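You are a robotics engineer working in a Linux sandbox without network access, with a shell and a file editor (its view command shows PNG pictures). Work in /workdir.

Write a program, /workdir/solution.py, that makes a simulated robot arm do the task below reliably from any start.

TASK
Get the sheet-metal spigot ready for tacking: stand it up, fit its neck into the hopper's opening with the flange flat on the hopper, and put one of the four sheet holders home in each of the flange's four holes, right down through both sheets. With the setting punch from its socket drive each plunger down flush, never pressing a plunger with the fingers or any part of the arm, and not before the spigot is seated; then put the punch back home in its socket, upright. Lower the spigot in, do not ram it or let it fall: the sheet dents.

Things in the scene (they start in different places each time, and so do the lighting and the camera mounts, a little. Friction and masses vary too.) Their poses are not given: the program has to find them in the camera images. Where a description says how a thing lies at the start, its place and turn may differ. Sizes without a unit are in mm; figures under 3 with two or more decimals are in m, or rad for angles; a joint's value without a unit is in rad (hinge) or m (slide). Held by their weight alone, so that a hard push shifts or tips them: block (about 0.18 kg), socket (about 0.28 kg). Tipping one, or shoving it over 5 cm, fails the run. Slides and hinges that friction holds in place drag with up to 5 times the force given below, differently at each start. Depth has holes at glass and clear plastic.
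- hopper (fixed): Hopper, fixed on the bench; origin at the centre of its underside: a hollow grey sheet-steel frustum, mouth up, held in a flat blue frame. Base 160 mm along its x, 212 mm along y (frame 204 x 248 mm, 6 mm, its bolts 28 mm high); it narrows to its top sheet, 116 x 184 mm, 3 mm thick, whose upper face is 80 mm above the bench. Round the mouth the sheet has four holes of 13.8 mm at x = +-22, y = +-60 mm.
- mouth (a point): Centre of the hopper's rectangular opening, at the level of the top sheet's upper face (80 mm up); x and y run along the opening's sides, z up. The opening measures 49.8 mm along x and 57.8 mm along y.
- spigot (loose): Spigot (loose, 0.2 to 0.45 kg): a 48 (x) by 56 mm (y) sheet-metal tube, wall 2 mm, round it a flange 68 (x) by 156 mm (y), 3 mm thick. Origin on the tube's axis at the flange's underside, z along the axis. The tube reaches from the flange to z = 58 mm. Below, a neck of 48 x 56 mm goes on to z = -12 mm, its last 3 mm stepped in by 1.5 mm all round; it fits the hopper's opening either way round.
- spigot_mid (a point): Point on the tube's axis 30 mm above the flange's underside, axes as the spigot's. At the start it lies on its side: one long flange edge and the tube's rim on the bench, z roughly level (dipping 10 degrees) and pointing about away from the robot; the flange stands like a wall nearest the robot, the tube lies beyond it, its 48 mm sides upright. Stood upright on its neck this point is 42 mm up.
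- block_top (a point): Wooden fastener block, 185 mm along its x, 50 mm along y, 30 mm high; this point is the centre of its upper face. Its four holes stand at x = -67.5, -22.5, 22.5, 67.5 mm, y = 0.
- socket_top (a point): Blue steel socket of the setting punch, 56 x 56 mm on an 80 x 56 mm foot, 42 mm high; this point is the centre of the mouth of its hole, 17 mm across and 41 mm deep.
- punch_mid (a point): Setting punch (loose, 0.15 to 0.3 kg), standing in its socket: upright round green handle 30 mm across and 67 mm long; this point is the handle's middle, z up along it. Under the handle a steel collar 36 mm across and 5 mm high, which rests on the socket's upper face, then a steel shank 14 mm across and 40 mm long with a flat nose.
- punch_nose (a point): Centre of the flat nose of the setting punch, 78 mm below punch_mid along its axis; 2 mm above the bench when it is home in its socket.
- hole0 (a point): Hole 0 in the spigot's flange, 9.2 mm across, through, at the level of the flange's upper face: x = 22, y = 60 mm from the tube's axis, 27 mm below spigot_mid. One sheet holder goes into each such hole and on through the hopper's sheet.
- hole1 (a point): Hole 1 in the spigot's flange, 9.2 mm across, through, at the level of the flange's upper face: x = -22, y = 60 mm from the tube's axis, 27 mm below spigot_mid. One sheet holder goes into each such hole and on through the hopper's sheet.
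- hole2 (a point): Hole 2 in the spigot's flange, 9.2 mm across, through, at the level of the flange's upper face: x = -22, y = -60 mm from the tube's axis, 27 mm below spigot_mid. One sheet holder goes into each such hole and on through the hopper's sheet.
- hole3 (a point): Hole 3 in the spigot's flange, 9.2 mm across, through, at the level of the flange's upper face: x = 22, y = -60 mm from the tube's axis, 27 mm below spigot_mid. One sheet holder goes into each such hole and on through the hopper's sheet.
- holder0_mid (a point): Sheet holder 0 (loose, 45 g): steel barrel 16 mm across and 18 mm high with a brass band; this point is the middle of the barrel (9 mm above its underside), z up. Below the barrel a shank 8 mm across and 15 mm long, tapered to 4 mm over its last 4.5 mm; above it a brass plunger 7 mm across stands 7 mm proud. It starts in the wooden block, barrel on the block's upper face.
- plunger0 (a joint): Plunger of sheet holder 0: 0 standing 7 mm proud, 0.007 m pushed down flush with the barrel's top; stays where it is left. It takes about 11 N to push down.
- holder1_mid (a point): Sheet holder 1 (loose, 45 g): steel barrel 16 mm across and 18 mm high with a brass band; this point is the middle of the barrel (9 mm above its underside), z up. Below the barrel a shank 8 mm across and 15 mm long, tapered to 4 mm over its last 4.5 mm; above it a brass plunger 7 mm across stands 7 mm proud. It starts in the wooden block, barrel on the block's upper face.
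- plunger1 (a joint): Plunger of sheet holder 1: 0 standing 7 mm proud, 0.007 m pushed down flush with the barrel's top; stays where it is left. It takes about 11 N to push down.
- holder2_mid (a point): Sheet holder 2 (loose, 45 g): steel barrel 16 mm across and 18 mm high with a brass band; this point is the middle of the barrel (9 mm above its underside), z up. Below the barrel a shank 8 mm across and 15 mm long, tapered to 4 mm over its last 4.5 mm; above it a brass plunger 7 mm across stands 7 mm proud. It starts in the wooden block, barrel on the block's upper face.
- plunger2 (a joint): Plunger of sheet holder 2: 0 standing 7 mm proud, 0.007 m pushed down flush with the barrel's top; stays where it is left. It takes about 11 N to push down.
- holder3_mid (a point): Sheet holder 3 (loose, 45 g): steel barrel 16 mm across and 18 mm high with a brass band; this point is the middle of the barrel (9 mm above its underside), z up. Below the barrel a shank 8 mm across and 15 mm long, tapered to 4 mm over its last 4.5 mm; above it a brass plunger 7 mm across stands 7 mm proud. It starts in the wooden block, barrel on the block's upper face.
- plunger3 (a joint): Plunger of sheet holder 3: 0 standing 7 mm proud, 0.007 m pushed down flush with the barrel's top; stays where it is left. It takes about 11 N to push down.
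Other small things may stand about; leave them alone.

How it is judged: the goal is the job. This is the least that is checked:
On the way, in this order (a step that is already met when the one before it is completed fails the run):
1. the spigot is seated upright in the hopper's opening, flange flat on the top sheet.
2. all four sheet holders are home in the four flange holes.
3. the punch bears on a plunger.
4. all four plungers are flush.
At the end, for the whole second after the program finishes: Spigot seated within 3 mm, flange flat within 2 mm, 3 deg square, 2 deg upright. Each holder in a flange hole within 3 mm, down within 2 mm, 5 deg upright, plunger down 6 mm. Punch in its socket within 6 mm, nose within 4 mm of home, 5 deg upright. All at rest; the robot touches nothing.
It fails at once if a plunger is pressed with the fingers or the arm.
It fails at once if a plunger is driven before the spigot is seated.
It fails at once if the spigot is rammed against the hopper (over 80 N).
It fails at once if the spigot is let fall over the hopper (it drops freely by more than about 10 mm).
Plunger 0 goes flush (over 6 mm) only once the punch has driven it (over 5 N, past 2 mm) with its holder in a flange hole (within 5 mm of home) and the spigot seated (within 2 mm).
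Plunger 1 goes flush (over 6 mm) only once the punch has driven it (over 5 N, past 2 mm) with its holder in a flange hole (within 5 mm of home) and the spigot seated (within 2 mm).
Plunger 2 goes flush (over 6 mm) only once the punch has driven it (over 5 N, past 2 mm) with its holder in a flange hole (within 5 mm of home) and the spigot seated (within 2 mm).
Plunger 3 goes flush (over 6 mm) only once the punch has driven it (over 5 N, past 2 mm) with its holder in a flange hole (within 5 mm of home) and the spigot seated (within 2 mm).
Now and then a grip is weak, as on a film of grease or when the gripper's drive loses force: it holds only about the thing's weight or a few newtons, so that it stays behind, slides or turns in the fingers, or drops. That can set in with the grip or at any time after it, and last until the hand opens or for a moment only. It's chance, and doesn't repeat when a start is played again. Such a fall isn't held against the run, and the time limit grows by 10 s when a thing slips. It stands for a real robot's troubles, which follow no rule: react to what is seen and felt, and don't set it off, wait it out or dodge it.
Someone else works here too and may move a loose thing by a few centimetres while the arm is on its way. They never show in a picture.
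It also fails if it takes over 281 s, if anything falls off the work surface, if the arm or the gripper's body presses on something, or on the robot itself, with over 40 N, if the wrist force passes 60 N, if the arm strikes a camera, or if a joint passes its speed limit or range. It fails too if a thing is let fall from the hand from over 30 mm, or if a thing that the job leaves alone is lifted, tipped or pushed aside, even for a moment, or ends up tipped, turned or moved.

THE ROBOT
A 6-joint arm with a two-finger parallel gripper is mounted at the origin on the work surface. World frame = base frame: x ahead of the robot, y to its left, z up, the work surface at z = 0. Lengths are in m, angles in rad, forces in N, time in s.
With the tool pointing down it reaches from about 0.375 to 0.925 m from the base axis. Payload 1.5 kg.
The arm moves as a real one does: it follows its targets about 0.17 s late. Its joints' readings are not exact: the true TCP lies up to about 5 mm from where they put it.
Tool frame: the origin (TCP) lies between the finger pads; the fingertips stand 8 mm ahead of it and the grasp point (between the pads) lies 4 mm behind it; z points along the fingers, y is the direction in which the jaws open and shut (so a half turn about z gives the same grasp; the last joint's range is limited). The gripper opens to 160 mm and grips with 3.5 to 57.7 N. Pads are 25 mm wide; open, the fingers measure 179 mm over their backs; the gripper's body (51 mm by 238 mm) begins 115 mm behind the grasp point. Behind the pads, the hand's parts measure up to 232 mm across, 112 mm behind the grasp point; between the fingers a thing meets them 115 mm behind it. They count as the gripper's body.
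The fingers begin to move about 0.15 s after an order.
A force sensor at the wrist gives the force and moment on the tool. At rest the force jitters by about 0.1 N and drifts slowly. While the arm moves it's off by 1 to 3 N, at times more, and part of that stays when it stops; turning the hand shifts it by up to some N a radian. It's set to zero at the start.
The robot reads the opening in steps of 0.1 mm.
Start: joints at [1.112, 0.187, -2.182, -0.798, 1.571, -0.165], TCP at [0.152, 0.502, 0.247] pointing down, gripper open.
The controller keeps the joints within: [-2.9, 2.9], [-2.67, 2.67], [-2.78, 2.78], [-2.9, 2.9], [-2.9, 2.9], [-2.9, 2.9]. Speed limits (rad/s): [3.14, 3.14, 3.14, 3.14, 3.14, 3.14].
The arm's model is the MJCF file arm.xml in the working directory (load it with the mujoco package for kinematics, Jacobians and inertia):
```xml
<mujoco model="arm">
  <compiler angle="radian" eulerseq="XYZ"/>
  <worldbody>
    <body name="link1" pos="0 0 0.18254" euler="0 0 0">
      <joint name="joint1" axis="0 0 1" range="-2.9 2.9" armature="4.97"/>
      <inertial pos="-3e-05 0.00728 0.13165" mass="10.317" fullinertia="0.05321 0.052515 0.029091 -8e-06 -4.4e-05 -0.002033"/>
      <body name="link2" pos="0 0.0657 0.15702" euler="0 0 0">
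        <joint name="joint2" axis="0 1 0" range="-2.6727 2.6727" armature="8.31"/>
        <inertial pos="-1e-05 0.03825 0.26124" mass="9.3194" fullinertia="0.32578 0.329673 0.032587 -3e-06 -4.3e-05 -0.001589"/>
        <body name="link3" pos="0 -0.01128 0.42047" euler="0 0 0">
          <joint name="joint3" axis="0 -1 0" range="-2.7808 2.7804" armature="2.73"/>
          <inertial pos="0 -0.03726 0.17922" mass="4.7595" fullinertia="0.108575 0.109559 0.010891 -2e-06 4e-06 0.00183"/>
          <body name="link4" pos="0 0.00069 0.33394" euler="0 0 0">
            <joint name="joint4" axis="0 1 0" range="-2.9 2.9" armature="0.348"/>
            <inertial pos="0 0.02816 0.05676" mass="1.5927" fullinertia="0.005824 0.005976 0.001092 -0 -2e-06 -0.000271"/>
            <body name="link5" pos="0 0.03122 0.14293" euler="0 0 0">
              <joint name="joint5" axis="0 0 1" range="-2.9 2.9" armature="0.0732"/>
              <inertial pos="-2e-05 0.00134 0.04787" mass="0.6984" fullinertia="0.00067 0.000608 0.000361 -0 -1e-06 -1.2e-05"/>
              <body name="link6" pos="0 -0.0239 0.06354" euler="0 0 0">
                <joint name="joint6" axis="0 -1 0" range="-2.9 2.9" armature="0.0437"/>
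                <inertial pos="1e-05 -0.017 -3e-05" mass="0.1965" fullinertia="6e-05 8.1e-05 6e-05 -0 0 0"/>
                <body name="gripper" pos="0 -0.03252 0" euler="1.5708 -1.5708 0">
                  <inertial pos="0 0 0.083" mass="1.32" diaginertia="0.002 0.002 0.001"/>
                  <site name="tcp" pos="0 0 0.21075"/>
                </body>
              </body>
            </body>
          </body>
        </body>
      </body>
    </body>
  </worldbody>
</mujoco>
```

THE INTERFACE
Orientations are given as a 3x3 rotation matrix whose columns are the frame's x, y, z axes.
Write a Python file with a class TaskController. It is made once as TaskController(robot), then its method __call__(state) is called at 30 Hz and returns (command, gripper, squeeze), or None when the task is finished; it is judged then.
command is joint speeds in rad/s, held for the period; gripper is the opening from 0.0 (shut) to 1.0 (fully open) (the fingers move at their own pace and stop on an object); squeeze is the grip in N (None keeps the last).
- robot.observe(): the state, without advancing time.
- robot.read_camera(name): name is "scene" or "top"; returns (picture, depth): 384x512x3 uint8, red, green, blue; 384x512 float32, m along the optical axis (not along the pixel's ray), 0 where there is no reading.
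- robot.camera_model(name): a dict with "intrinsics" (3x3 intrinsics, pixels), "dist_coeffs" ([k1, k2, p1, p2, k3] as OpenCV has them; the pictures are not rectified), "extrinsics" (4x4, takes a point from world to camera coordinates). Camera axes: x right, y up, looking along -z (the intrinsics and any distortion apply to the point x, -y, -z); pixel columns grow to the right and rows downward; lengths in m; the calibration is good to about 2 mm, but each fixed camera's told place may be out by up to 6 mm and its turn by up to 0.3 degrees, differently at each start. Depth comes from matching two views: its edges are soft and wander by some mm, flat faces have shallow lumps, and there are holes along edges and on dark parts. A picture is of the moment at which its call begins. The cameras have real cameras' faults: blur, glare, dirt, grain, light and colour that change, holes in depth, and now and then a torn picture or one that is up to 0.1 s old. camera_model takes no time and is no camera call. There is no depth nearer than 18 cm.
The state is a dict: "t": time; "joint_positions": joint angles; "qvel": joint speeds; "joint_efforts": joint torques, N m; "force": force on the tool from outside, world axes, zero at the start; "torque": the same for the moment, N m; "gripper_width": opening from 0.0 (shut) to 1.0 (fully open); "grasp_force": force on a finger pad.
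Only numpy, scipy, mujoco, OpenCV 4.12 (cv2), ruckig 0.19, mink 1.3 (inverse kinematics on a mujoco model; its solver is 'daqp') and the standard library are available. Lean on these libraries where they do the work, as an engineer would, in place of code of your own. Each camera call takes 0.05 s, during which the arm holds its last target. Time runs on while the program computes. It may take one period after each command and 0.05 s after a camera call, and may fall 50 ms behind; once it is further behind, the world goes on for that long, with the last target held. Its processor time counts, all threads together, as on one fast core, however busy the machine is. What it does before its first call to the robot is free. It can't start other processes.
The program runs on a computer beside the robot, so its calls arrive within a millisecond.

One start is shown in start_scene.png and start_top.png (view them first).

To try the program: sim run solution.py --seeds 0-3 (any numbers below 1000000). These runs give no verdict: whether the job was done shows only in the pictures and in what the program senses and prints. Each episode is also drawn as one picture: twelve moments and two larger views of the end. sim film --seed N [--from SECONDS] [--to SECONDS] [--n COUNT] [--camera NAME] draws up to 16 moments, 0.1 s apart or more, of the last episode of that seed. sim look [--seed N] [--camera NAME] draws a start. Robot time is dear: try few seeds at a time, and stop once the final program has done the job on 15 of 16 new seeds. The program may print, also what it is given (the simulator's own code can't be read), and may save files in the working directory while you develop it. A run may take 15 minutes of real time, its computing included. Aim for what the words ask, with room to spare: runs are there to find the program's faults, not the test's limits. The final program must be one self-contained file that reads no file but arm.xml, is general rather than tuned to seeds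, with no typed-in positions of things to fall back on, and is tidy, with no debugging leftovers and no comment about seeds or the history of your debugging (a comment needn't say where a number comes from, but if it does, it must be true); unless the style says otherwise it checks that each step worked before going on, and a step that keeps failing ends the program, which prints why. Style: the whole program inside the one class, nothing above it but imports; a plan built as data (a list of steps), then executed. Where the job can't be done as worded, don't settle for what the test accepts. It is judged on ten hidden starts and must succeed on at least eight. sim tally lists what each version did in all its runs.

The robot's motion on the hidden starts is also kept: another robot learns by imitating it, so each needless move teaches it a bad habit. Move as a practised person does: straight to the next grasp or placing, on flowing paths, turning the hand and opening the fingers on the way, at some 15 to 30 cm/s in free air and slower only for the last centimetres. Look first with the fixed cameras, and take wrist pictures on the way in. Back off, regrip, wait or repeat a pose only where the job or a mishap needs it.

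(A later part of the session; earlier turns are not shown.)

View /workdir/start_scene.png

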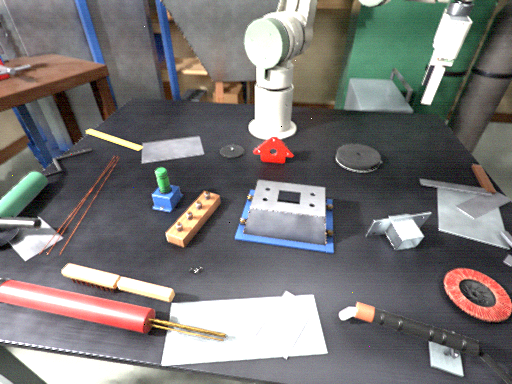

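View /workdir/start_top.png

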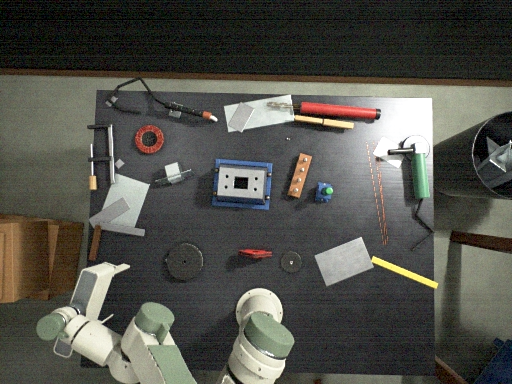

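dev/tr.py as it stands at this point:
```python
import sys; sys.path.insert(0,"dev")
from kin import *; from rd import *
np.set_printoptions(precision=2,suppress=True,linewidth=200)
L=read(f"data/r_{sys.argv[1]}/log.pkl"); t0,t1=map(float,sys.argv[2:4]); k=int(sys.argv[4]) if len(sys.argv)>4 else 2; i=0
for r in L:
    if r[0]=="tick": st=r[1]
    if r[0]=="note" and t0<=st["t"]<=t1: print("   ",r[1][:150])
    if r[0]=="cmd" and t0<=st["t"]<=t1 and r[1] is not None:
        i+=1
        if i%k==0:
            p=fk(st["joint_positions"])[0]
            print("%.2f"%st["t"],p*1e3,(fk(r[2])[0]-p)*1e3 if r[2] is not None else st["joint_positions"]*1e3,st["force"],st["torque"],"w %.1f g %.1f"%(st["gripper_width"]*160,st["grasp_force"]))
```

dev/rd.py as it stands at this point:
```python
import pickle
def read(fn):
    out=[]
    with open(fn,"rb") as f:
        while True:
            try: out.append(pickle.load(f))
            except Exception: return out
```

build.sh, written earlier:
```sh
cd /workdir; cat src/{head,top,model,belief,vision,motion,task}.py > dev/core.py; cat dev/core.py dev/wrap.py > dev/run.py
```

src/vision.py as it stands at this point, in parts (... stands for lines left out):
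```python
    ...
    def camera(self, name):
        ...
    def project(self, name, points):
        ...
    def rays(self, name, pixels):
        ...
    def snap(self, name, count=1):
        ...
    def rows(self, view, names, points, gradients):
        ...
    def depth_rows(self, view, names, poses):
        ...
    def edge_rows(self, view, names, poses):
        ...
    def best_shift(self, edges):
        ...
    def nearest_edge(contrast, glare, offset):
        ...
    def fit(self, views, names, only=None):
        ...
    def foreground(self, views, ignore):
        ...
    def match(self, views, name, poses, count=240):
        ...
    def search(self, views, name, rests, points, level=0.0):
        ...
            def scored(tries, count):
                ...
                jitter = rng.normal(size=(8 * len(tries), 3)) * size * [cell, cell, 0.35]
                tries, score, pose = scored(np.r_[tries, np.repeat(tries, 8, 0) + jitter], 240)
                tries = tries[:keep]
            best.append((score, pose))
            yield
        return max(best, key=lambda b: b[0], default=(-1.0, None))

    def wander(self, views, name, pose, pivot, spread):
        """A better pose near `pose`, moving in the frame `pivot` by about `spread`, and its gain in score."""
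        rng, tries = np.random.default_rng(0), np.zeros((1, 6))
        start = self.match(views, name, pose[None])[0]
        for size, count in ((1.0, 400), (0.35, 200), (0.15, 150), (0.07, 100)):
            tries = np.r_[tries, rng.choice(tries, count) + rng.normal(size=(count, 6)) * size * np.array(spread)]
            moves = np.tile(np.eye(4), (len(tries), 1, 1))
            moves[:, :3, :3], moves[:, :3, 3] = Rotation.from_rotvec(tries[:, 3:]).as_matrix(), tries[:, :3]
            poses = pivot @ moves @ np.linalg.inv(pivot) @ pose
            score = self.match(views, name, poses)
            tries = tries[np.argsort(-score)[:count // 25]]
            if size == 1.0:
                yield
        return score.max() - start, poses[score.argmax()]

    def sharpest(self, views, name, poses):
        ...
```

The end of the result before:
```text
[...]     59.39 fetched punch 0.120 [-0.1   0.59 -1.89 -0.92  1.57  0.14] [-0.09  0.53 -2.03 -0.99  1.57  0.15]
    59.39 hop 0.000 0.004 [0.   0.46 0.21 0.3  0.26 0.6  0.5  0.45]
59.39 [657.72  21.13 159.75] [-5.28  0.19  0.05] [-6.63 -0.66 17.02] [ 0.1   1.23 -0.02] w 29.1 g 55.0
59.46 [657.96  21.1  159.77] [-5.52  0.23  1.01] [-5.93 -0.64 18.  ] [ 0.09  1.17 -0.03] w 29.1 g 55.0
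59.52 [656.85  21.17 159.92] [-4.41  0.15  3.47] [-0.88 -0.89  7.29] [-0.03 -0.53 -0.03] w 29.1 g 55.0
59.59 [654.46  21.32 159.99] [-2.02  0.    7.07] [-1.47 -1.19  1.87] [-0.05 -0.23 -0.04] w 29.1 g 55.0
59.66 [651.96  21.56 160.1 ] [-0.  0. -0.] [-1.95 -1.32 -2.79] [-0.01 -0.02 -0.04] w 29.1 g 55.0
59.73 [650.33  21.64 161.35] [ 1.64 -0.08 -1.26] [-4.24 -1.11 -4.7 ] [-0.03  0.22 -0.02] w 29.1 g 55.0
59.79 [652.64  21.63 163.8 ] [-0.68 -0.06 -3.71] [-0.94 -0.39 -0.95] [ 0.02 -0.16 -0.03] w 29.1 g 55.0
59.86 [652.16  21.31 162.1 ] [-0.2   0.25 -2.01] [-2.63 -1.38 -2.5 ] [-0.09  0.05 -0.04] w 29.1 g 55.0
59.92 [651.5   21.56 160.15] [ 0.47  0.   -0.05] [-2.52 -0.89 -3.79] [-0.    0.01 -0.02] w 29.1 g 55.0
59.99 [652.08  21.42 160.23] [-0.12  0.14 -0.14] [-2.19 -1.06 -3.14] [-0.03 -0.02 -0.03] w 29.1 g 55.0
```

```bash
cd /workdir && sim film --seed 3 --from 31.4 --to 44 --n 16; sim film --seed 4 --from 9 --to 21 --n 16; sim film --seed 5 --from 19 --to 38 --n 16
```

```text
picture: /workdir/pics/part_0_3.png
picture: /workdir/pics/part_1_4.png
picture: /workdir/pics/part_2_5.png
```

View /workdir/pics/part_0_3.png

View /workdir/pics/part_1_4.png

View /workdir/pics/part_2_5.png

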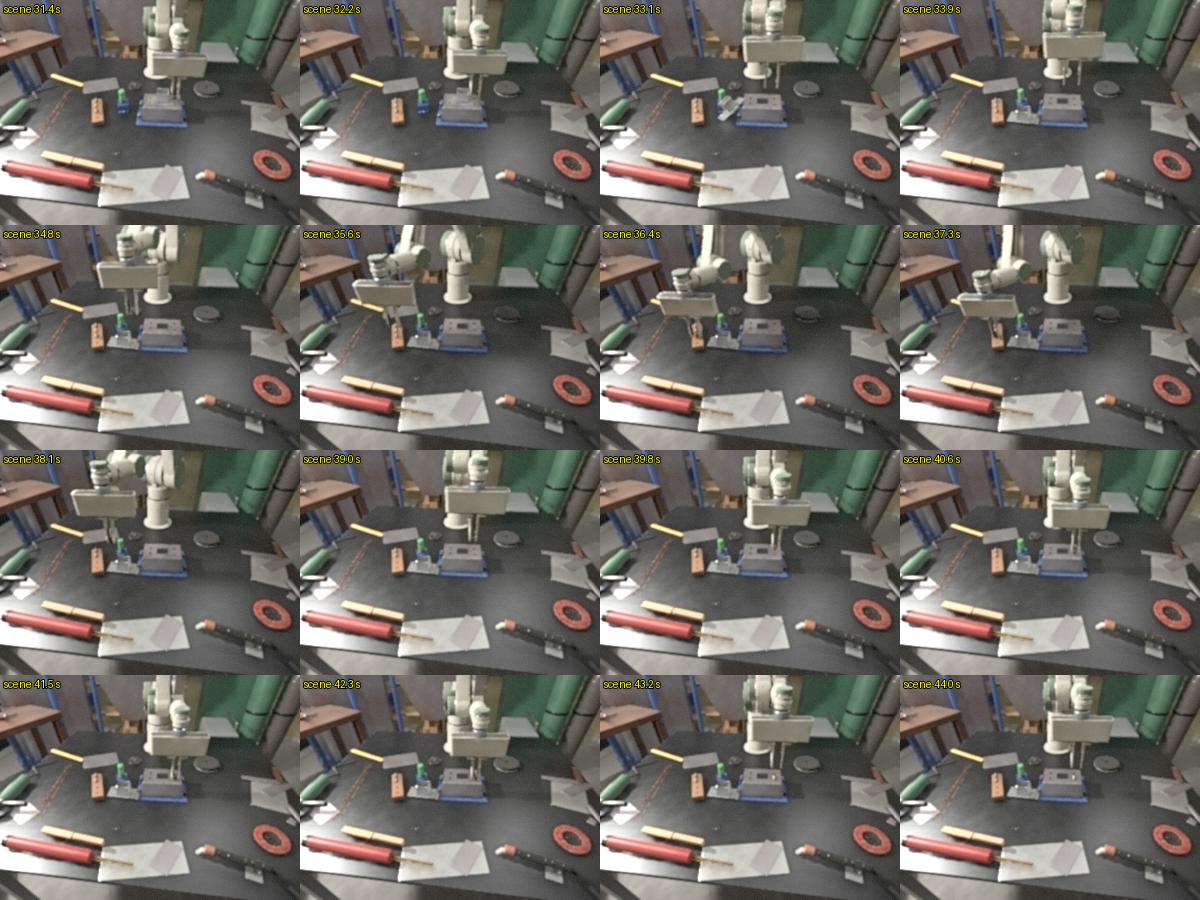

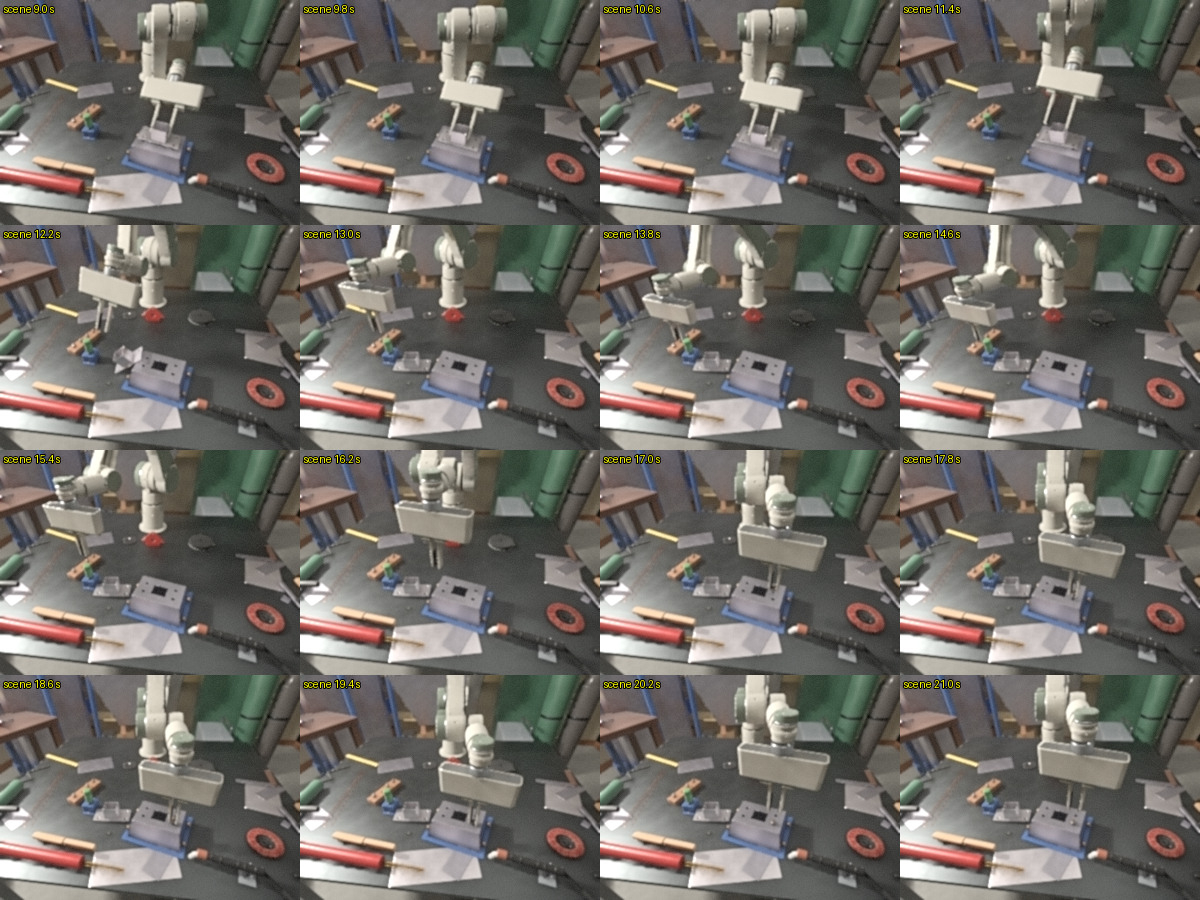

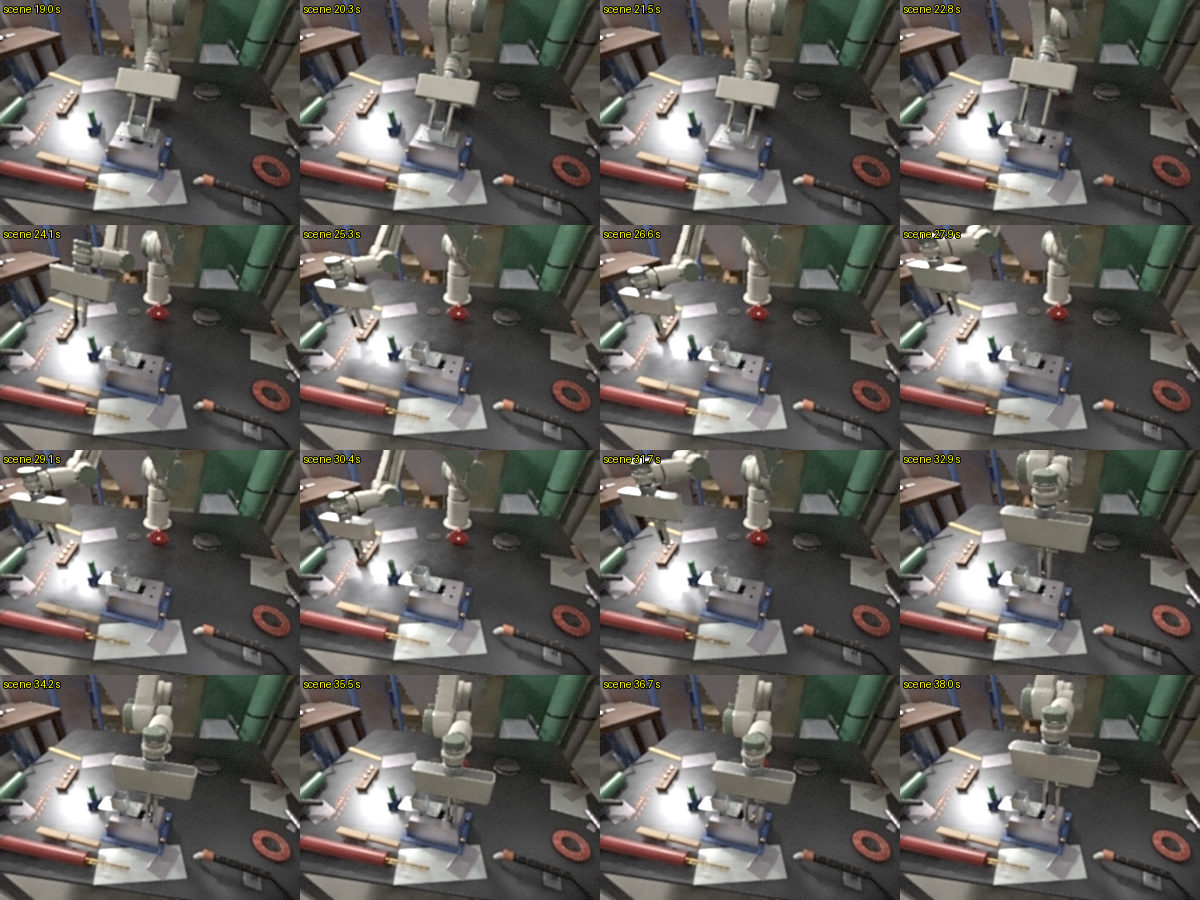

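```bash
cd /workdir && python dev/tr.py c2b2f 5.1 6.2 2; python dev/tr.py c2b2f 26.1 27 2; python dev/tr.py 3a5b0 24.4 25.2 2; cat > dev/dips.py <<'E'
import sys,glob; sys.path.insert(0,"dev")
from rd import *
for d in sorted(glob.glob("data/r_*")):
    if len(sys.argv)>1 and d[-5:] not in sys.argv: continue
    cur=[];t0=0;last=None
    for r in read(d+"/log.pkl"):
        if r[0]=="tick": st=r[1]
        if r[0]=="cmd" and r[1] is not None:
            if r[3]!=last: t0=st["t"]; last=r[3]
            if r[3] and st["grasp_force"]<.8*r[1][2]: cur.append((st["t"],st["grasp_force"],r[3],t0,st["gripper_width"]*160))
            elif cur:
                print(d[-5:],cur[0][2],"t %.1f (%.1f after grip) for %.2f s, force %.1f..%.1f w %.1f..%.1f"%(cur[0][0],cur[0][0]-cur[0][3],cur[-1][0]-cur[0][0],min(c[1] for c in cur),max(c[1] for c in cur),min(c[4] for c in cur),max(c[4] for c in cur))); cur=[]
E
python dev/dips.py; python dev/tr.py 3a5b0 14.3 19.4 4
```

```text
5.21 [516.99 221.96  31.18] [-0.57  0.29 -0.27] [ 6.63 -5.15 -3.8 ] [-0.98 -1.01 -0.29] w 60.7 g 0.0
    5.28 grip spigot 55.766 49.872
    5.28 offset spigot [ 0.12  0.26  0.85 -0.88 -0.74  1.08]
    5.28 fetched spigot 50.000 [ 0.02  0.88 -1.6  -0.16  2.07  0.47] [-0.15  1.31 -1.96 -2.57  1.59 -0.01]
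    5.28 hop 0.025 0.005 [0.   0.53 0.24 0.63 0.14 2.37 2.03 0.59]
5.28 [517.06 222.18  31.26] [-0.65  0.07 -0.3 ] [ 6.76 -5.34 -3.43] [-0.91 -1.04 -0.37] w 55.8 g 49.9
5.34 [517.04 222.18  31.25] [-0.62  0.07  0.84] [ 6.81 -5.19 -3.63] [-0.88 -0.97 -0.31] w 55.8 g 49.9
5.41 [517.06 222.17  31.23] [-0.64  0.08  4.03] [ 7.2  -5.31 -2.96] [-0.89 -0.96 -0.31] w 55.8 g 49.9
5.47 [516.97 222.11  31.26] [-0.43 -0.02  8.96] [ 7.66 -4.75 -5.62] [-1.1  -1.32 -0.4 ] w 55.9 g 21.1
5.54 [515.7  221.86  32.29] [ 1.28 -0.33 14.05] [ 6.73 -4.94 -6.9 ] [-1.16 -1.35 -0.32] w 55.9 g 17.8
5.61 [515.04 221.85  35.69] [ 2.88 -1.49 18.47] [ 6.27 -4.86 -7.44] [-1.14 -1.32 -0.24] w 55.9 g 17.6
5.67 [515.78 221.67  41.17] [ 3.74 -3.28 22.39] [ 6.32 -5.61 -6.93] [-1.17 -1.26 -0.28] w 55.9 g 17.6
5.74 [517.06 221.05  48.24] [ 4.78 -5.55 25.6 ] [ 6.51 -4.26 -6.47] [-1.29 -1.22 -0.26] w 55.9 g 17.7
5.81 [518.37 220.15  56.81] [ 6.61 -8.55 27.93] [ 6.41 -5.05 -4.99] [-1.19 -1.2  -0.32] w 55.9 g 17.5
5.88 [520.09 218.12  66.52] [  8.87 -11.48  29.  ] [ 5.6  -5.3  -4.77] [-1.05 -1.12 -0.27] w 54.7 g 17.1
5.94 [522.64 214.96  76.93] [ 10.22 -13.17  28.39] [ 5.3  -4.6  -4.66] [-0.96 -0.98 -0.28] w 30.2 g 0.0
6.01 [526.55 211.    87.9 ] [  8.65 -12.13  23.32] [ 6.51 -5.85 -3.74] [-0.95 -0.94 -0.25] w 8.4 g 0.0
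6.08 [530.45 206.67  98.54] [ 5.23 -8.39 13.87] [ 6.5  -5.69 -1.86] [-0.92 -0.88 -0.26] w 3.7 g 0.0
6.14 [533.77 203.09 107.34] [ 1.92 -4.81  5.07] [ 6.41 -4.72 -1.85] [-0.88 -0.83 -0.26] w 12.6 g 0.0
26.23 [ 529.51 -443.08   44.95] [-0.27  0.63 -0.78] [ 3.24 -1.26  0.71] [-0.09 -0.11 -0.09] w 14.6 g 20.0
    26.27 grip holder3 14.632 20.001
    26.27 offset holder3 [-0.58 -0.6   0.75  1.7  -0.68  0.29]
    26.27 fetched holder3 0.000 [-0.82  0.88 -1.79 -1.1   1.57 -0.69] [-0.06  0.84 -1.61 -0.88  1.57  0.07]
    26.30 hop 0.055 0.011 [0.   0.55 0.25 0.89 0.15 2.39 1.88 0.82]
26.30 [ 529.56 -443.1    44.95] [-0.32  0.65 -0.75] [ 3.04 -1.19  1.18] [-0.05 -0.11 -0.1 ] w 14.6 g 20.0
26.42 [ 529.44 -443.02   44.67] [-0.2   0.57  0.67] [ 3.69 -1.61 -0.31] [-0.14 -0.2  -0.1 ] w 15.2 g 1.9
26.48 [ 529.31 -442.92   44.48] [-0.08  0.47  4.1 ] [ 3.23 -1.57 -0.29] [-0.14 -0.18 -0.09] w 15.2 g 1.5
26.55 [ 529.31 -442.87   44.6 ] [0.01 0.62 9.12] [ 3.91 -1.72 -0.58] [-0.17 -0.2  -0.12] w 15.2 g 1.5
26.62 [ 528.73 -442.34   45.5 ] [ 0.98  1.   14.43] [ 3.19 -1.38 -1.86] [-0.14 -0.17 -0.1 ] w 15.2 g 1.5
26.68 [ 528.78 -442.37   49.29] [ 1.82  3.1  18.08] [ 3.03 -1.17 -0.87] [-0.14 -0.19 -0.1 ] w 15.2 g 1.5
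26.75 [ 529.06 -442.55   55.21] [ 3.1   6.88 21.  ] [ 3.34 -1.8  -0.84] [-0.11 -0.19 -0.09] w 15.0 g 1.5
26.82 [ 529.3  -442.03   62.27] [ 4.99 11.22 23.72] [ 1.69 -3.06 -0.37] [-0.17 -0.12 -0.09] w 6.6 g 0.6
26.88 [ 530.45 -439.41   70.31] [ 5.49 12.44 23.35] [ 2.71 -1.59 -0.26] [-0.15 -0.17 -0.08] w 2.5 g 0.0
26.95 [ 532.54 -435.33   79.43] [ 4.08  9.9  17.34] [ 3.67 -1.3  -0.15] [-0.12 -0.16 -0.08] w 0.6 g 0.0
24.48 [ 577.17 -331.16   44.43] [-0.34  0.49 -0.7 ] [0.67 5.02 0.64] [ 0.16  0.05 -0.06] w 14.6 g 20.0
    24.51 grip holder0 14.632 20.000
    24.51 offset holder0 [-0.62 -0.38  0.92  1.1  -1.64  0.06]
    24.51 fetched holder0 0.000 [-0.65  0.85 -1.87 -1.16  1.57 -0.4 ] [ 0.1   0.8  -1.72 -0.95  1.57  0.35]
    24.54 hop 0.055 0.010 [0.   0.55 0.25 0.89 0.16 2.29 1.79 0.82]
24.54 [ 577.2  -331.22   44.43] [-0.36  0.54 -0.65] [0.2  5.2  1.23] [ 0.18  0.06 -0.05] w 14.6 g 20.0
24.66 [ 577.28 -331.21   44.42] [-0.44  0.54  0.48] [0.23 5.27 2.  ] [ 0.2   0.11 -0.05] w 14.6 g 20.0
24.73 [ 577.27 -331.22   44.41] [-0.44  0.55  3.73] [0.2  5.17 1.92] [ 0.19  0.11 -0.05] w 14.6 g 20.0
24.79 [ 577.15 -331.14   44.37] [-0.28  0.62  8.91] [1.39 4.61 0.65] [ 0.07 -0.08 -0.05] w 15.0 g 7.1
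24.86 [ 576.12 -330.47   44.89] [ 0.95  0.83 14.61] [ 0.04  4.85 -1.52] [ 0.14  0.03 -0.06] w 15.0 g 4.8
24.93 [ 576.16 -330.39   48.5 ] [ 1.41  2.87 18.43] [ 0.55  4.31 -1.75] [ 0.15  0.02 -0.05] w 15.0 g 4.6
24.99 [ 576.65 -330.82   54.65] [ 1.85  7.07 21.13] [ 1.03  3.83 -0.94] [ 0.09 -0.02 -0.05] w 14.8 g 4.6
25.06 [ 576.84 -330.43   61.82] [ 2.89 11.87 23.74] [ 0.81  3.05 -1.66] [-0.02  0.02 -0.04] w 6.2 g 5.6
25.12 [ 577.59 -327.63   69.92] [ 3.11 13.15 23.32] [ 0.95  4.22 -0.46] [ 0.07  0.   -0.04] w 2.2 g 0.0
25.19 [ 578.87 -323.29   79.01] [ 2.23 10.46 17.34] [ 0.88  5.14 -0.68] [ 0.13  0.02 -0.04] w 0.6 g 0.0
3a5b0 holder1 t 15.2 (0.8 after grip) for 0.10 s, force 3.2..11.1 w 14.9..15.2
3a5b0 holder0 t 24.8 (0.3 after grip) for 0.23 s, force 4.6..7.1 w 12.4..15.0
59e45 holder0 t 22.1 (2.7 after grip) for 0.10 s, force 3.5..14.9 w 14.8..15.0
c2b2f spigot t 5.4 (0.2 after grip) for 0.43 s, force 17.1..37.5 w 54.7..55.9
c2b2f holder3 t 26.4 (0.1 after grip) for 0.40 s, force 0.0..3.4 w 13.4..15.2
    14.39 grip holder1 14.632 20.000
    14.39 offset holder1 [-0.59 -0.52  0.95  1.17 -1.88 -0.03]
    14.39 fetched holder1 0.000 [-0.67  0.81 -2.02 -1.27  1.57 -0.42] [ 0.08  0.86 -1.57 -0.86  1.57  0.33]
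    14.50 hop 0.055 0.010 [0.   0.55 0.25 0.89 0.16 2.29 1.8  0.82]
14.50 [ 535.11 -314.68   43.97] [-0.41  0.67 -0.63] [0.2  5.12 1.94] [ 0.21  0.1  -0.05] w 14.6 g 20.0
14.63 [ 535.13 -314.7    43.98] [-0.44  0.7   3.74] [0.27 5.38 2.52] [ 0.2   0.14 -0.05] w 14.6 g 20.0
14.77 [ 534.05 -313.85   44.59] [ 1.06  0.83 14.48] [ 1.15  4.51 -2.26] [ 0.09 -0.11 -0.06] w 14.6 g 20.0
14.90 [ 534.39 -314.17   54.1 ] [ 3.17  6.7  21.26] [ 1.21  4.58 -2.15] [ 0.08  0.02 -0.05] w 14.6 g 20.0
15.03 [ 536.26 -310.55   69.17] [ 6.96 16.   28.37] [ 0.7   4.4  -1.46] [ 0.06  0.01 -0.06] w 14.6 g 20.0
15.17 [ 540.55 -300.36   88.98] [12.15 27.43 38.29] [ 0.53  3.6  -2.28] [ 0.06  0.02 -0.05] w 14.6 g 20.0
15.30 [ 547.99 -282.02  115.27] [18.03 39.51 41.61] [ 1.17  4.9  -0.99] [ 0.06  0.05 -0.06] w 15.0 g 3.2
15.43 [ 560.28 -255.52  145.43] [22.54 51.34 31.51] [ 0.38  3.91 -0.1 ] [ 0.05  0.02 -0.05] w 14.2 g 20.0
15.57 [ 576.58 -220.93  170.39] [25.76 61.31 13.66] [-0.01  3.28  0.26] [ 0.06  0.03 -0.04] w 14.2 g 20.0
15.70 [ 594.93 -179.04  182.91] [28.69 67.98  2.47] [0.09 3.38 0.96] [ 0.08  0.03 -0.04] w 14.2 g 20.0
15.83 [ 614.53 -132.02  186.29] [30.99 70.95  0.34] [-0.39  5.27 -1.19] [ 0.09  0.02 -0.05] w 14.2 g 20.0
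15.97 [635.86 -82.77 187.61] [31.02 70.43  0.24] [ 0.33  5.05 -1.88] [ 0.12  0.   -0.05] w 14.2 g 20.0
16.10 [657.21 -33.6  188.61] [29.33 66.14  0.37] [ 0.58  4.55 -1.3 ] [ 0.15  0.   -0.05] w 14.2 g 20.0
16.23 [677.35  12.91 189.48] [26.19 58.4   0.47] [-0.31  5.2  -0.23] [ 0.15 -0.03 -0.05] w 14.2 g 20.0
16.37 [695.14  54.31 190.16] [21.96 47.94 -0.37] [ 1.45  5.52 -1.5 ] [ 0.15 -0.03 -0.05] w 14.2 g 20.0
16.50 [710.08  88.76 190.45] [16.73 35.67 -7.47] [ 0.84  5.22 -0.31] [ 0.18 -0.02 -0.04] w 14.2 g 20.0
16.63 [721.76 114.84 186.86] [ 10.95  23.03 -18.02] [2.55 4.36 0.19] [ 0.2  -0.01 -0.04] w 14.2 g 20.0
16.77 [728.87 131.84 174.74] [  6.42  11.99 -22.13] [ 1.84  5.67 -0.17] [ 0.2  -0.02 -0.04] w 14.2 g 20.0
16.90 [732.63 140.22 157.77] [  3.18   4.76 -18.38] [ 0.99  5.57 -0.11] [ 0.16 -0.03 -0.04] w 14.2 g 20.0
17.03 [734.43 143.06 143.5 ] [  1.38   1.92 -11.02] [ 2.18  5.13 -0.73] [ 0.13 -0.   -0.05] w 14.2 g 20.0
17.17 [735.95 143.63 135.45] [-0.13  1.35 -5.99] [ 0.65  5.07 -0.83] [ 0.11 -0.02 -0.05] w 14.2 g 20.0
17.30 [736.39 144.1  131.76] [-0.58  0.88 -5.23] [ 0.62  5.15 -0.7 ] [ 0.13 -0.02 -0.04] w 14.2 g 20.0
    17.53 aim [ 0.1   0.02 -0.  ]
17.53 [736.   144.54 126.69] [-0.18  0.44 -3.1 ] [ 0.52  5.29 -0.81] [ 0.13  0.02 -0.04] w 14.2 g 20.0
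17.67 [736.52 144.75 125.48] [-0.65  0.24 -4.82] [ 1.29  5.08 -0.51] [ 0.13 -0.02 -0.04] w 14.2 g 20.0
17.80 [736.2  144.73 122.21] [-0.28  0.26 -4.49] [ 0.73  4.84 -0.29] [ 0.14  0.02 -0.04] w 14.2 g 20.0
17.93 [736.06 144.74 118.96] [-0.15  0.26 -3.37] [ 0.76  5.19 -0.61] [ 0.14  0.   -0.06] w 14.2 g 20.0
18.07 [736.04 144.74 116.46] [-0.13  0.26 -2.73] [ 0.88  4.8  -0.58] [ 0.12  0.   -0.05] w 14.2 g 20.0
18.20 [736.19 144.77 114.71] [-0.28  0.23 -2.85] [ 1.01  4.59 -0.76] [ 0.11  0.   -0.04] w 14.2 g 20.0
18.33 [736.18 144.78 112.84] [-0.26  0.22 -2.85] [ 0.99  4.67 -1.18] [ 0.1  -0.01 -0.04] w 14.2 g 20.0
18.47 [736.14 144.77 110.94] [-0.23  0.22 -2.81] [ 0.63  4.94 -0.62] [ 0.11  0.   -0.05] w 14.2 g 20.0
18.60 [736.18 144.8  109.07] [-0.26  0.2  -3.98] [ 0.5   4.91 -0.73] [ 0.11 -0.   -0.04] w 14.2 g 20.0
18.73 [736.29 144.8  106.62] [-0.37  0.19 -4.21] [ 0.88  4.81 -0.58] [ 0.12  0.   -0.05] w 14.2 g 20.0
18.87 [735.97 144.76 103.4 ] [-0.06  0.23 -2.54] [ 0.73  4.65 -0.74] [ 0.12 -0.01 -0.05] w 14.2 g 20.0
19.00 [736.62 144.84 102.24] [-0.7   0.16 -2.84] [0.53 4.91 1.62] [ 0.12  0.07 -0.04] w 14.2 g 20.0
19.13 [737.3  144.96 102.09] [-1.38  0.04 -0.22] [0.17 5.   3.5 ] [ 0.14  0.12 -0.03] w 14.2 g 20.0
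    19.27 lower holder1 4.169 [0.3  0.23 3.49]
19.27 [737.09 144.93 102.09] [-1.17  0.07 -0.3 ] [1.34 4.75 2.98] [ 0.17 -0.18 -0.04] w 14.2 g 20.0
19.40 [736.72 144.88 102.06] [-0.8   0.11 -0.27] [1.28 4.96 3.12] [ 0.15 -0.17 -0.06] w 14.2 g 20.0
```

```bash
cd /workdir && python - <<'E'
s=open("src/vision.py").read()
s=s.replace('''    def wander(''','''    def presence(self, views, name, pose):
        """How far the depth shows a thing at `pose` (1) rather than nothing there (0), and on how many pixels."""
        shown, expected, count = 0.0, 1e-9, 0
        for view in views:
            cam, poses = view["camera"], self.poses(view["q"])
            T, _, _, scale = self.camera(cam)
            pixels = np.unique(self.project(cam, self.surface[name] @ pose[:3, :3].T + pose[:3, 3])[0].round(), axis=0)
            pixels = pixels[((pixels >= 0) & (pixels < view["depth"].shape[::-1])).all(1)].astype(int)
            if not len(pixels):
                continue
            depths = []
            for staged in ({**poses, name: pose}, {n: P for n, P in poses.items() if n != name}):
                self.stage(view["q"] + self.joint_error, view["width"], staged)
                depths.append(self.cast(T[:3, 3], self.rays(cam, pixels))[0])
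            there, gone = depths
            seen = view["depth"][pixels[:, 1], pixels[:, 0]] * scale
            ok = (gone - there > 0.008) & (seen > there - 0.02)
            weight = np.minimum(gone - there, 0.03)[ok]
            shown += weight @ np.clip((gone - seen)[ok] / (gone - there)[ok], -0.3, 1.2)
            expected, count = expected + weight.sum(), count + ok.sum()
        return shown / expected, count

    def wander(''')
open("src/vision.py","w").write(s)
E
bash dev/build.sh; cat > dev/t.py <<'E'
exec(open("dev/ds.py").read())
for rid in ("59e45","3a5b0","c2b2f","357ca"):
  print(rid)
  for c,kind,t,views,a in cases(rid,("seat","grip","moved")):
    n=a[0]
    if t>62 and rid=="357ca": break
    if kind=="seat" and n in c.HOLDERS:
        print("%.1f"%t,n,[ "%.2f/%d"%c.presence(views,n,c.pose(s)@T) for s in ("block","spigot") for T in c.seats(n,s)])
    if kind=="moved" and n=="block" and len(views)==1 and c.parent["spigot"]=="hopper": print("%.1f spigot"%t,"%.2f/%d"%c.presence(views,"spigot",c.pose("spigot")))
    if kind=="grip":
        out=[]
        for d in ([0,0,0,0,0,0],[0,0,0,0,.15,0],[0,0,.01,0,0,0],[.004,0,-.006,0,-.4,0]) if n=="spigot" else ([0,0,0,0,0,0],[0,0,0,0,.1,0],[0,0,-.01,0,0,0],[0,0,-.025,0,-.2,0]):
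            c.restore(); true=c.local[n].copy(); c.local[n]=c.exp(d)@true; r=run(TaskController.check_grip(c,views))
            out.append("%.3f %s %s"%(c.last[2],"ok " if r else "BAD",(c.log(c.local[n]@np.linalg.inv(true))*1e3)[[0,2,4]].round() if not r else c.last[3][[0,2,4]].round()))
        print("%.1f"%t,n," | ".join(out),"%.3f"%run.t)
E
OMP_NUM_THREADS=1 python dev/t.py
```

```text
59e45
10.6 spigot 0.023 ok  [   4.    3. -105.] | 0.036 BAD [  1.   1. -39.] | 0.062 BAD [  1.   1. -48.] | 0.047 BAD [  0.   0. -39.] 0.028
18.2 spigot 0.92/137
25.8 holder0 ['-0.08/43', '0.78/43', '0.02/41', '0.07/47', '-0.11/56']
28.2 spigot 0.93/138
37.4 spigot 0.92/136
45.8 spigot 0.92/137
57.2 punch 0.004 ok  [ -0.  -0. -58.] | 0.034 BAD [  0.   2. -69.] | 0.035 BAD [  1.   2. -65.] | 0.104 BAD [  1.   2. -58.] 0.026
60.8 punch 0.006 ok  [ -1.   2. -27.] | 0.027 BAD [ 0.  2. -6.] | 0.028 BAD [ -0.   2. -11.] | 0.086 BAD [ -0.   2. -17.] 0.026
61.9 punch 0.003 ok  [-0.  0. -1.] | 0.022 ok  [  -0.    1. -106.] | 0.026 BAD [ 1.  2. 26.] | 0.081 BAD [ 0.  1. -8.] 0.026
65.6 punch 0.016 ok  [ -1.  -0. -49.] | 0.028 BAD [ -1.   2. -22.] | 0.039 BAD [ -1.   1. -15.] | 0.095 BAD [ -1.   1. -14.] 0.026
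67.1 punch 0.010 ok  [  0.   2. -44.] | 0.029 BAD [ -0.   2. -50.] | 0.044 BAD [ -0.   2. -54.] | 0.094 BAD [ -0.   2. -48.] 0.026
70.5 punch 0.009 ok  [-1.  8. 12.] | 0.022 ok  [  -1.    5. -102.] | 0.034 BAD [-0.  1. -9.] | 0.077 BAD [-1.  2.  1.] 0.026
71.6 punch 0.006 ok  [ -1.   0. -69.] | 0.020 ok  [  -1.    1. -132.] | 0.031 BAD [ -0.   0. -16.] | 0.081 BAD [ -0.   4. -34.] 0.031
75.2 punch 0.009 ok  [ 0. -1. 19.] | 0.025 ok  [ -0.   1. -82.] | 0.034 BAD [ 0. -0. -4.] | 0.067 BAD [ 0. -0. -6.] 0.026
76.7 punch 0.013 ok  [  0.   1. -83.] | 0.032 BAD [   3.    0. -100.] | 0.044 BAD [   3.    0. -104.] | 0.072 BAD [   2.    1. -100.] 0.027
3a5b0
8.3 spigot 0.025 ok  [ -1.  -3. -10.] | 0.054 BAD [ 0. -3.  0.] | 0.177 BAD [ 0. -3.  6.] | 0.186 BAD [-0. -3.  2.] 0.030
13.2 spigot -0.10/125
20.8 holder1 ['-0.13/50', '0.57/56', '0.13/43', '-0.12/60', '-0.21/59']
23.3 spigot -0.09/128
26.8 holder0 ['0.74/33', '-0.15/36', '-0.06/55', '-0.11/58', '-0.15/49']
27.6 spigot -0.06/122
35.9 holder0 ['-0.10/52', '-0.08/46', '0.78/48', '-0.13/59', '-0.17/51']
38.4 spigot -0.08/127
46.1 holder2 ['-0.14/55', '-0.14/49', '-0.13/48', '0.23/20', '0.75/51']
48.3 spigot -0.08/125
56.0 holder3 ['-0.11/55', '-0.16/51', '-0.08/52', '-0.03/45', '0.64/50']
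61.9 punch 0.006 ok  [ 0. -0.  3.] | 0.046 BAD [ 1.  0. 19.] | 0.037 BAD [ 1. -0. 14.] | 0.107 BAD [ 2. -1. 11.] 0.027
66.2 punch 0.006 ok  [  0.   1. -21.] | 0.044 BAD [-0.  3. -7.] | 0.068 BAD [-0.  3.  6.] | 0.136 BAD [ -0.   4. -67.] 0.026
67.3 punch 0.014 ok  [  1.   4. -10.] | 0.043 BAD [ 2.  4. 49.] | 0.055 BAD [  0.   4. -20.] | 0.108 BAD [ 0.  4. -0.] 0.026
70.9 punch 0.002 ok  [ 1.  0. 24.] | 0.028 BAD [-1.  2. -8.] | 0.031 BAD [-0.  2. -5.] | 0.105 BAD [ -1.   2. -10.] 0.026
73.5 punch 0.015 ok  [-2. -0.  3.] | 0.016 ok  [ -1.   2. -93.] | 0.042 BAD [-1. -2. -8.] | 0.088 BAD [ -2.   2. -29.] 0.027
82.6 punch 0.006 ok  [  0.  -2. -24.] | 0.045 BAD [  2.  -1. -30.] | 0.039 BAD [  2.  -1. -36.] | 0.103 BAD [  2.  -2. -47.] 0.026
86.2 punch 0.005 ok  [ 1. -1. 14.] | 0.037 BAD [-0.  0. -7.] | 0.029 BAD [ 1. -1. -9.] | 0.094 BAD [ -0.  -0. -12.] 0.026
87.0 punch 0.007 ok  [ 0.  1. -5.] | 0.045 BAD [ 1.  0. 12.] | 0.028 BAD [ 0.  0. -2.] | 0.098 BAD [ 1.  0. 12.] 0.026
90.7 punch 0.009 ok  [ 1. -2. 12.] | 0.036 BAD [  2.  -2. -13.] | 0.028 BAD [  2.  -3. -13.] | 0.095 BAD [  1.  -2. -18.] 0.026
91.5 punch 0.009 ok  [  0.  -2. -20.] | 0.043 BAD [ 2. -1. 12.] | 0.035 BAD [ 2. -1. 10.] | 0.097 BAD [ 2. -1.  4.] 0.026
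95.1 punch 0.014 ok  [ 1. -3. -6.] | 0.035 BAD [  1.  -2. -25.] | 0.017 ok  [ -0.   8. -21.] | 0.093 BAD [  1.  -3. -24.] 0.026
95.9 punch 0.007 ok  [ -1.  -2. -53.] | 0.043 BAD [  1.  -1. -75.] | 0.041 BAD [ 2. -1. 10.] | 0.106 BAD [ 2. -1. 10.] 0.026
c2b2f
19.1 spigot 0.042 ok  [-3. -2. 40.] | 0.052 BAD [-1. -3.  5.] | 0.181 BAD [-1. -2. -1.] | 0.182 BAD [-1. -3.  3.] 0.030
25.1 spigot 0.17/130
28.6 holder3 ['0.71/53', '-0.23/68', '-0.16/65', '1.11/14', '0.72/59']
29.4 spigot 0.16/128
37.7 holder3 ['-0.09/53', '0.45/54', '0.20/30', '1.11/9', '0.72/63']
41.1 holder3 ['-0.13/53', '0.33/68', '-0.13/62', '1.14/14', '0.75/58']
43.1 holder3 ['-0.11/53', '0.35/67', '-0.13/66', '1.04/11', '0.76/58']
44.1 holder3 ['-0.13/53', '0.36/67', '-0.14/63', '1.10/11', '0.76/57']
45.7 holder3 ['-0.13/53', '0.35/68', '-0.16/64', '1.12/14', '0.66/61']
46.6 holder3 ['-0.12/53', '0.34/68', '-0.12/60', '1.09/14', '0.71/62']
357ca
9.9 spigot 0.016 ok  [-5.  2. 80.] | 0.048 BAD [-2.  1. 32.] | 0.130 BAD [-2.  1. 39.] | 0.208 BAD [-2.  1. 31.] 0.028
16.5 spigot 0.014 ok  [-3.  1. 37.] | 0.017 ok  [  -2.    0. -111.] | 0.092 BAD [  0.   1. -30.] | 0.097 BAD [  1.   1. -41.] 0.027
25.6 spigot 0.93/99
35.8 spigot -0.07/107
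44.0 holder1 ['-0.04/51', '-0.04/53', '0.44/39', '-0.20/48', '-0.13/34']
47.0 holder1 ['-0.07/51', '-0.11/53', '0.47/47', '-0.14/47', '-0.17/41']
54.0 holder1 ['-0.03/38', '-0.02/38', '0.36/52', '-0.18/47', '-0.17/46']
56.5 holder1 ['-0.04/51', '-0.08/52', '0.48/48', '-0.12/41', '-0.17/42']
58.1 spigot -0.09/103
59.8 spigot -0.08/103
```

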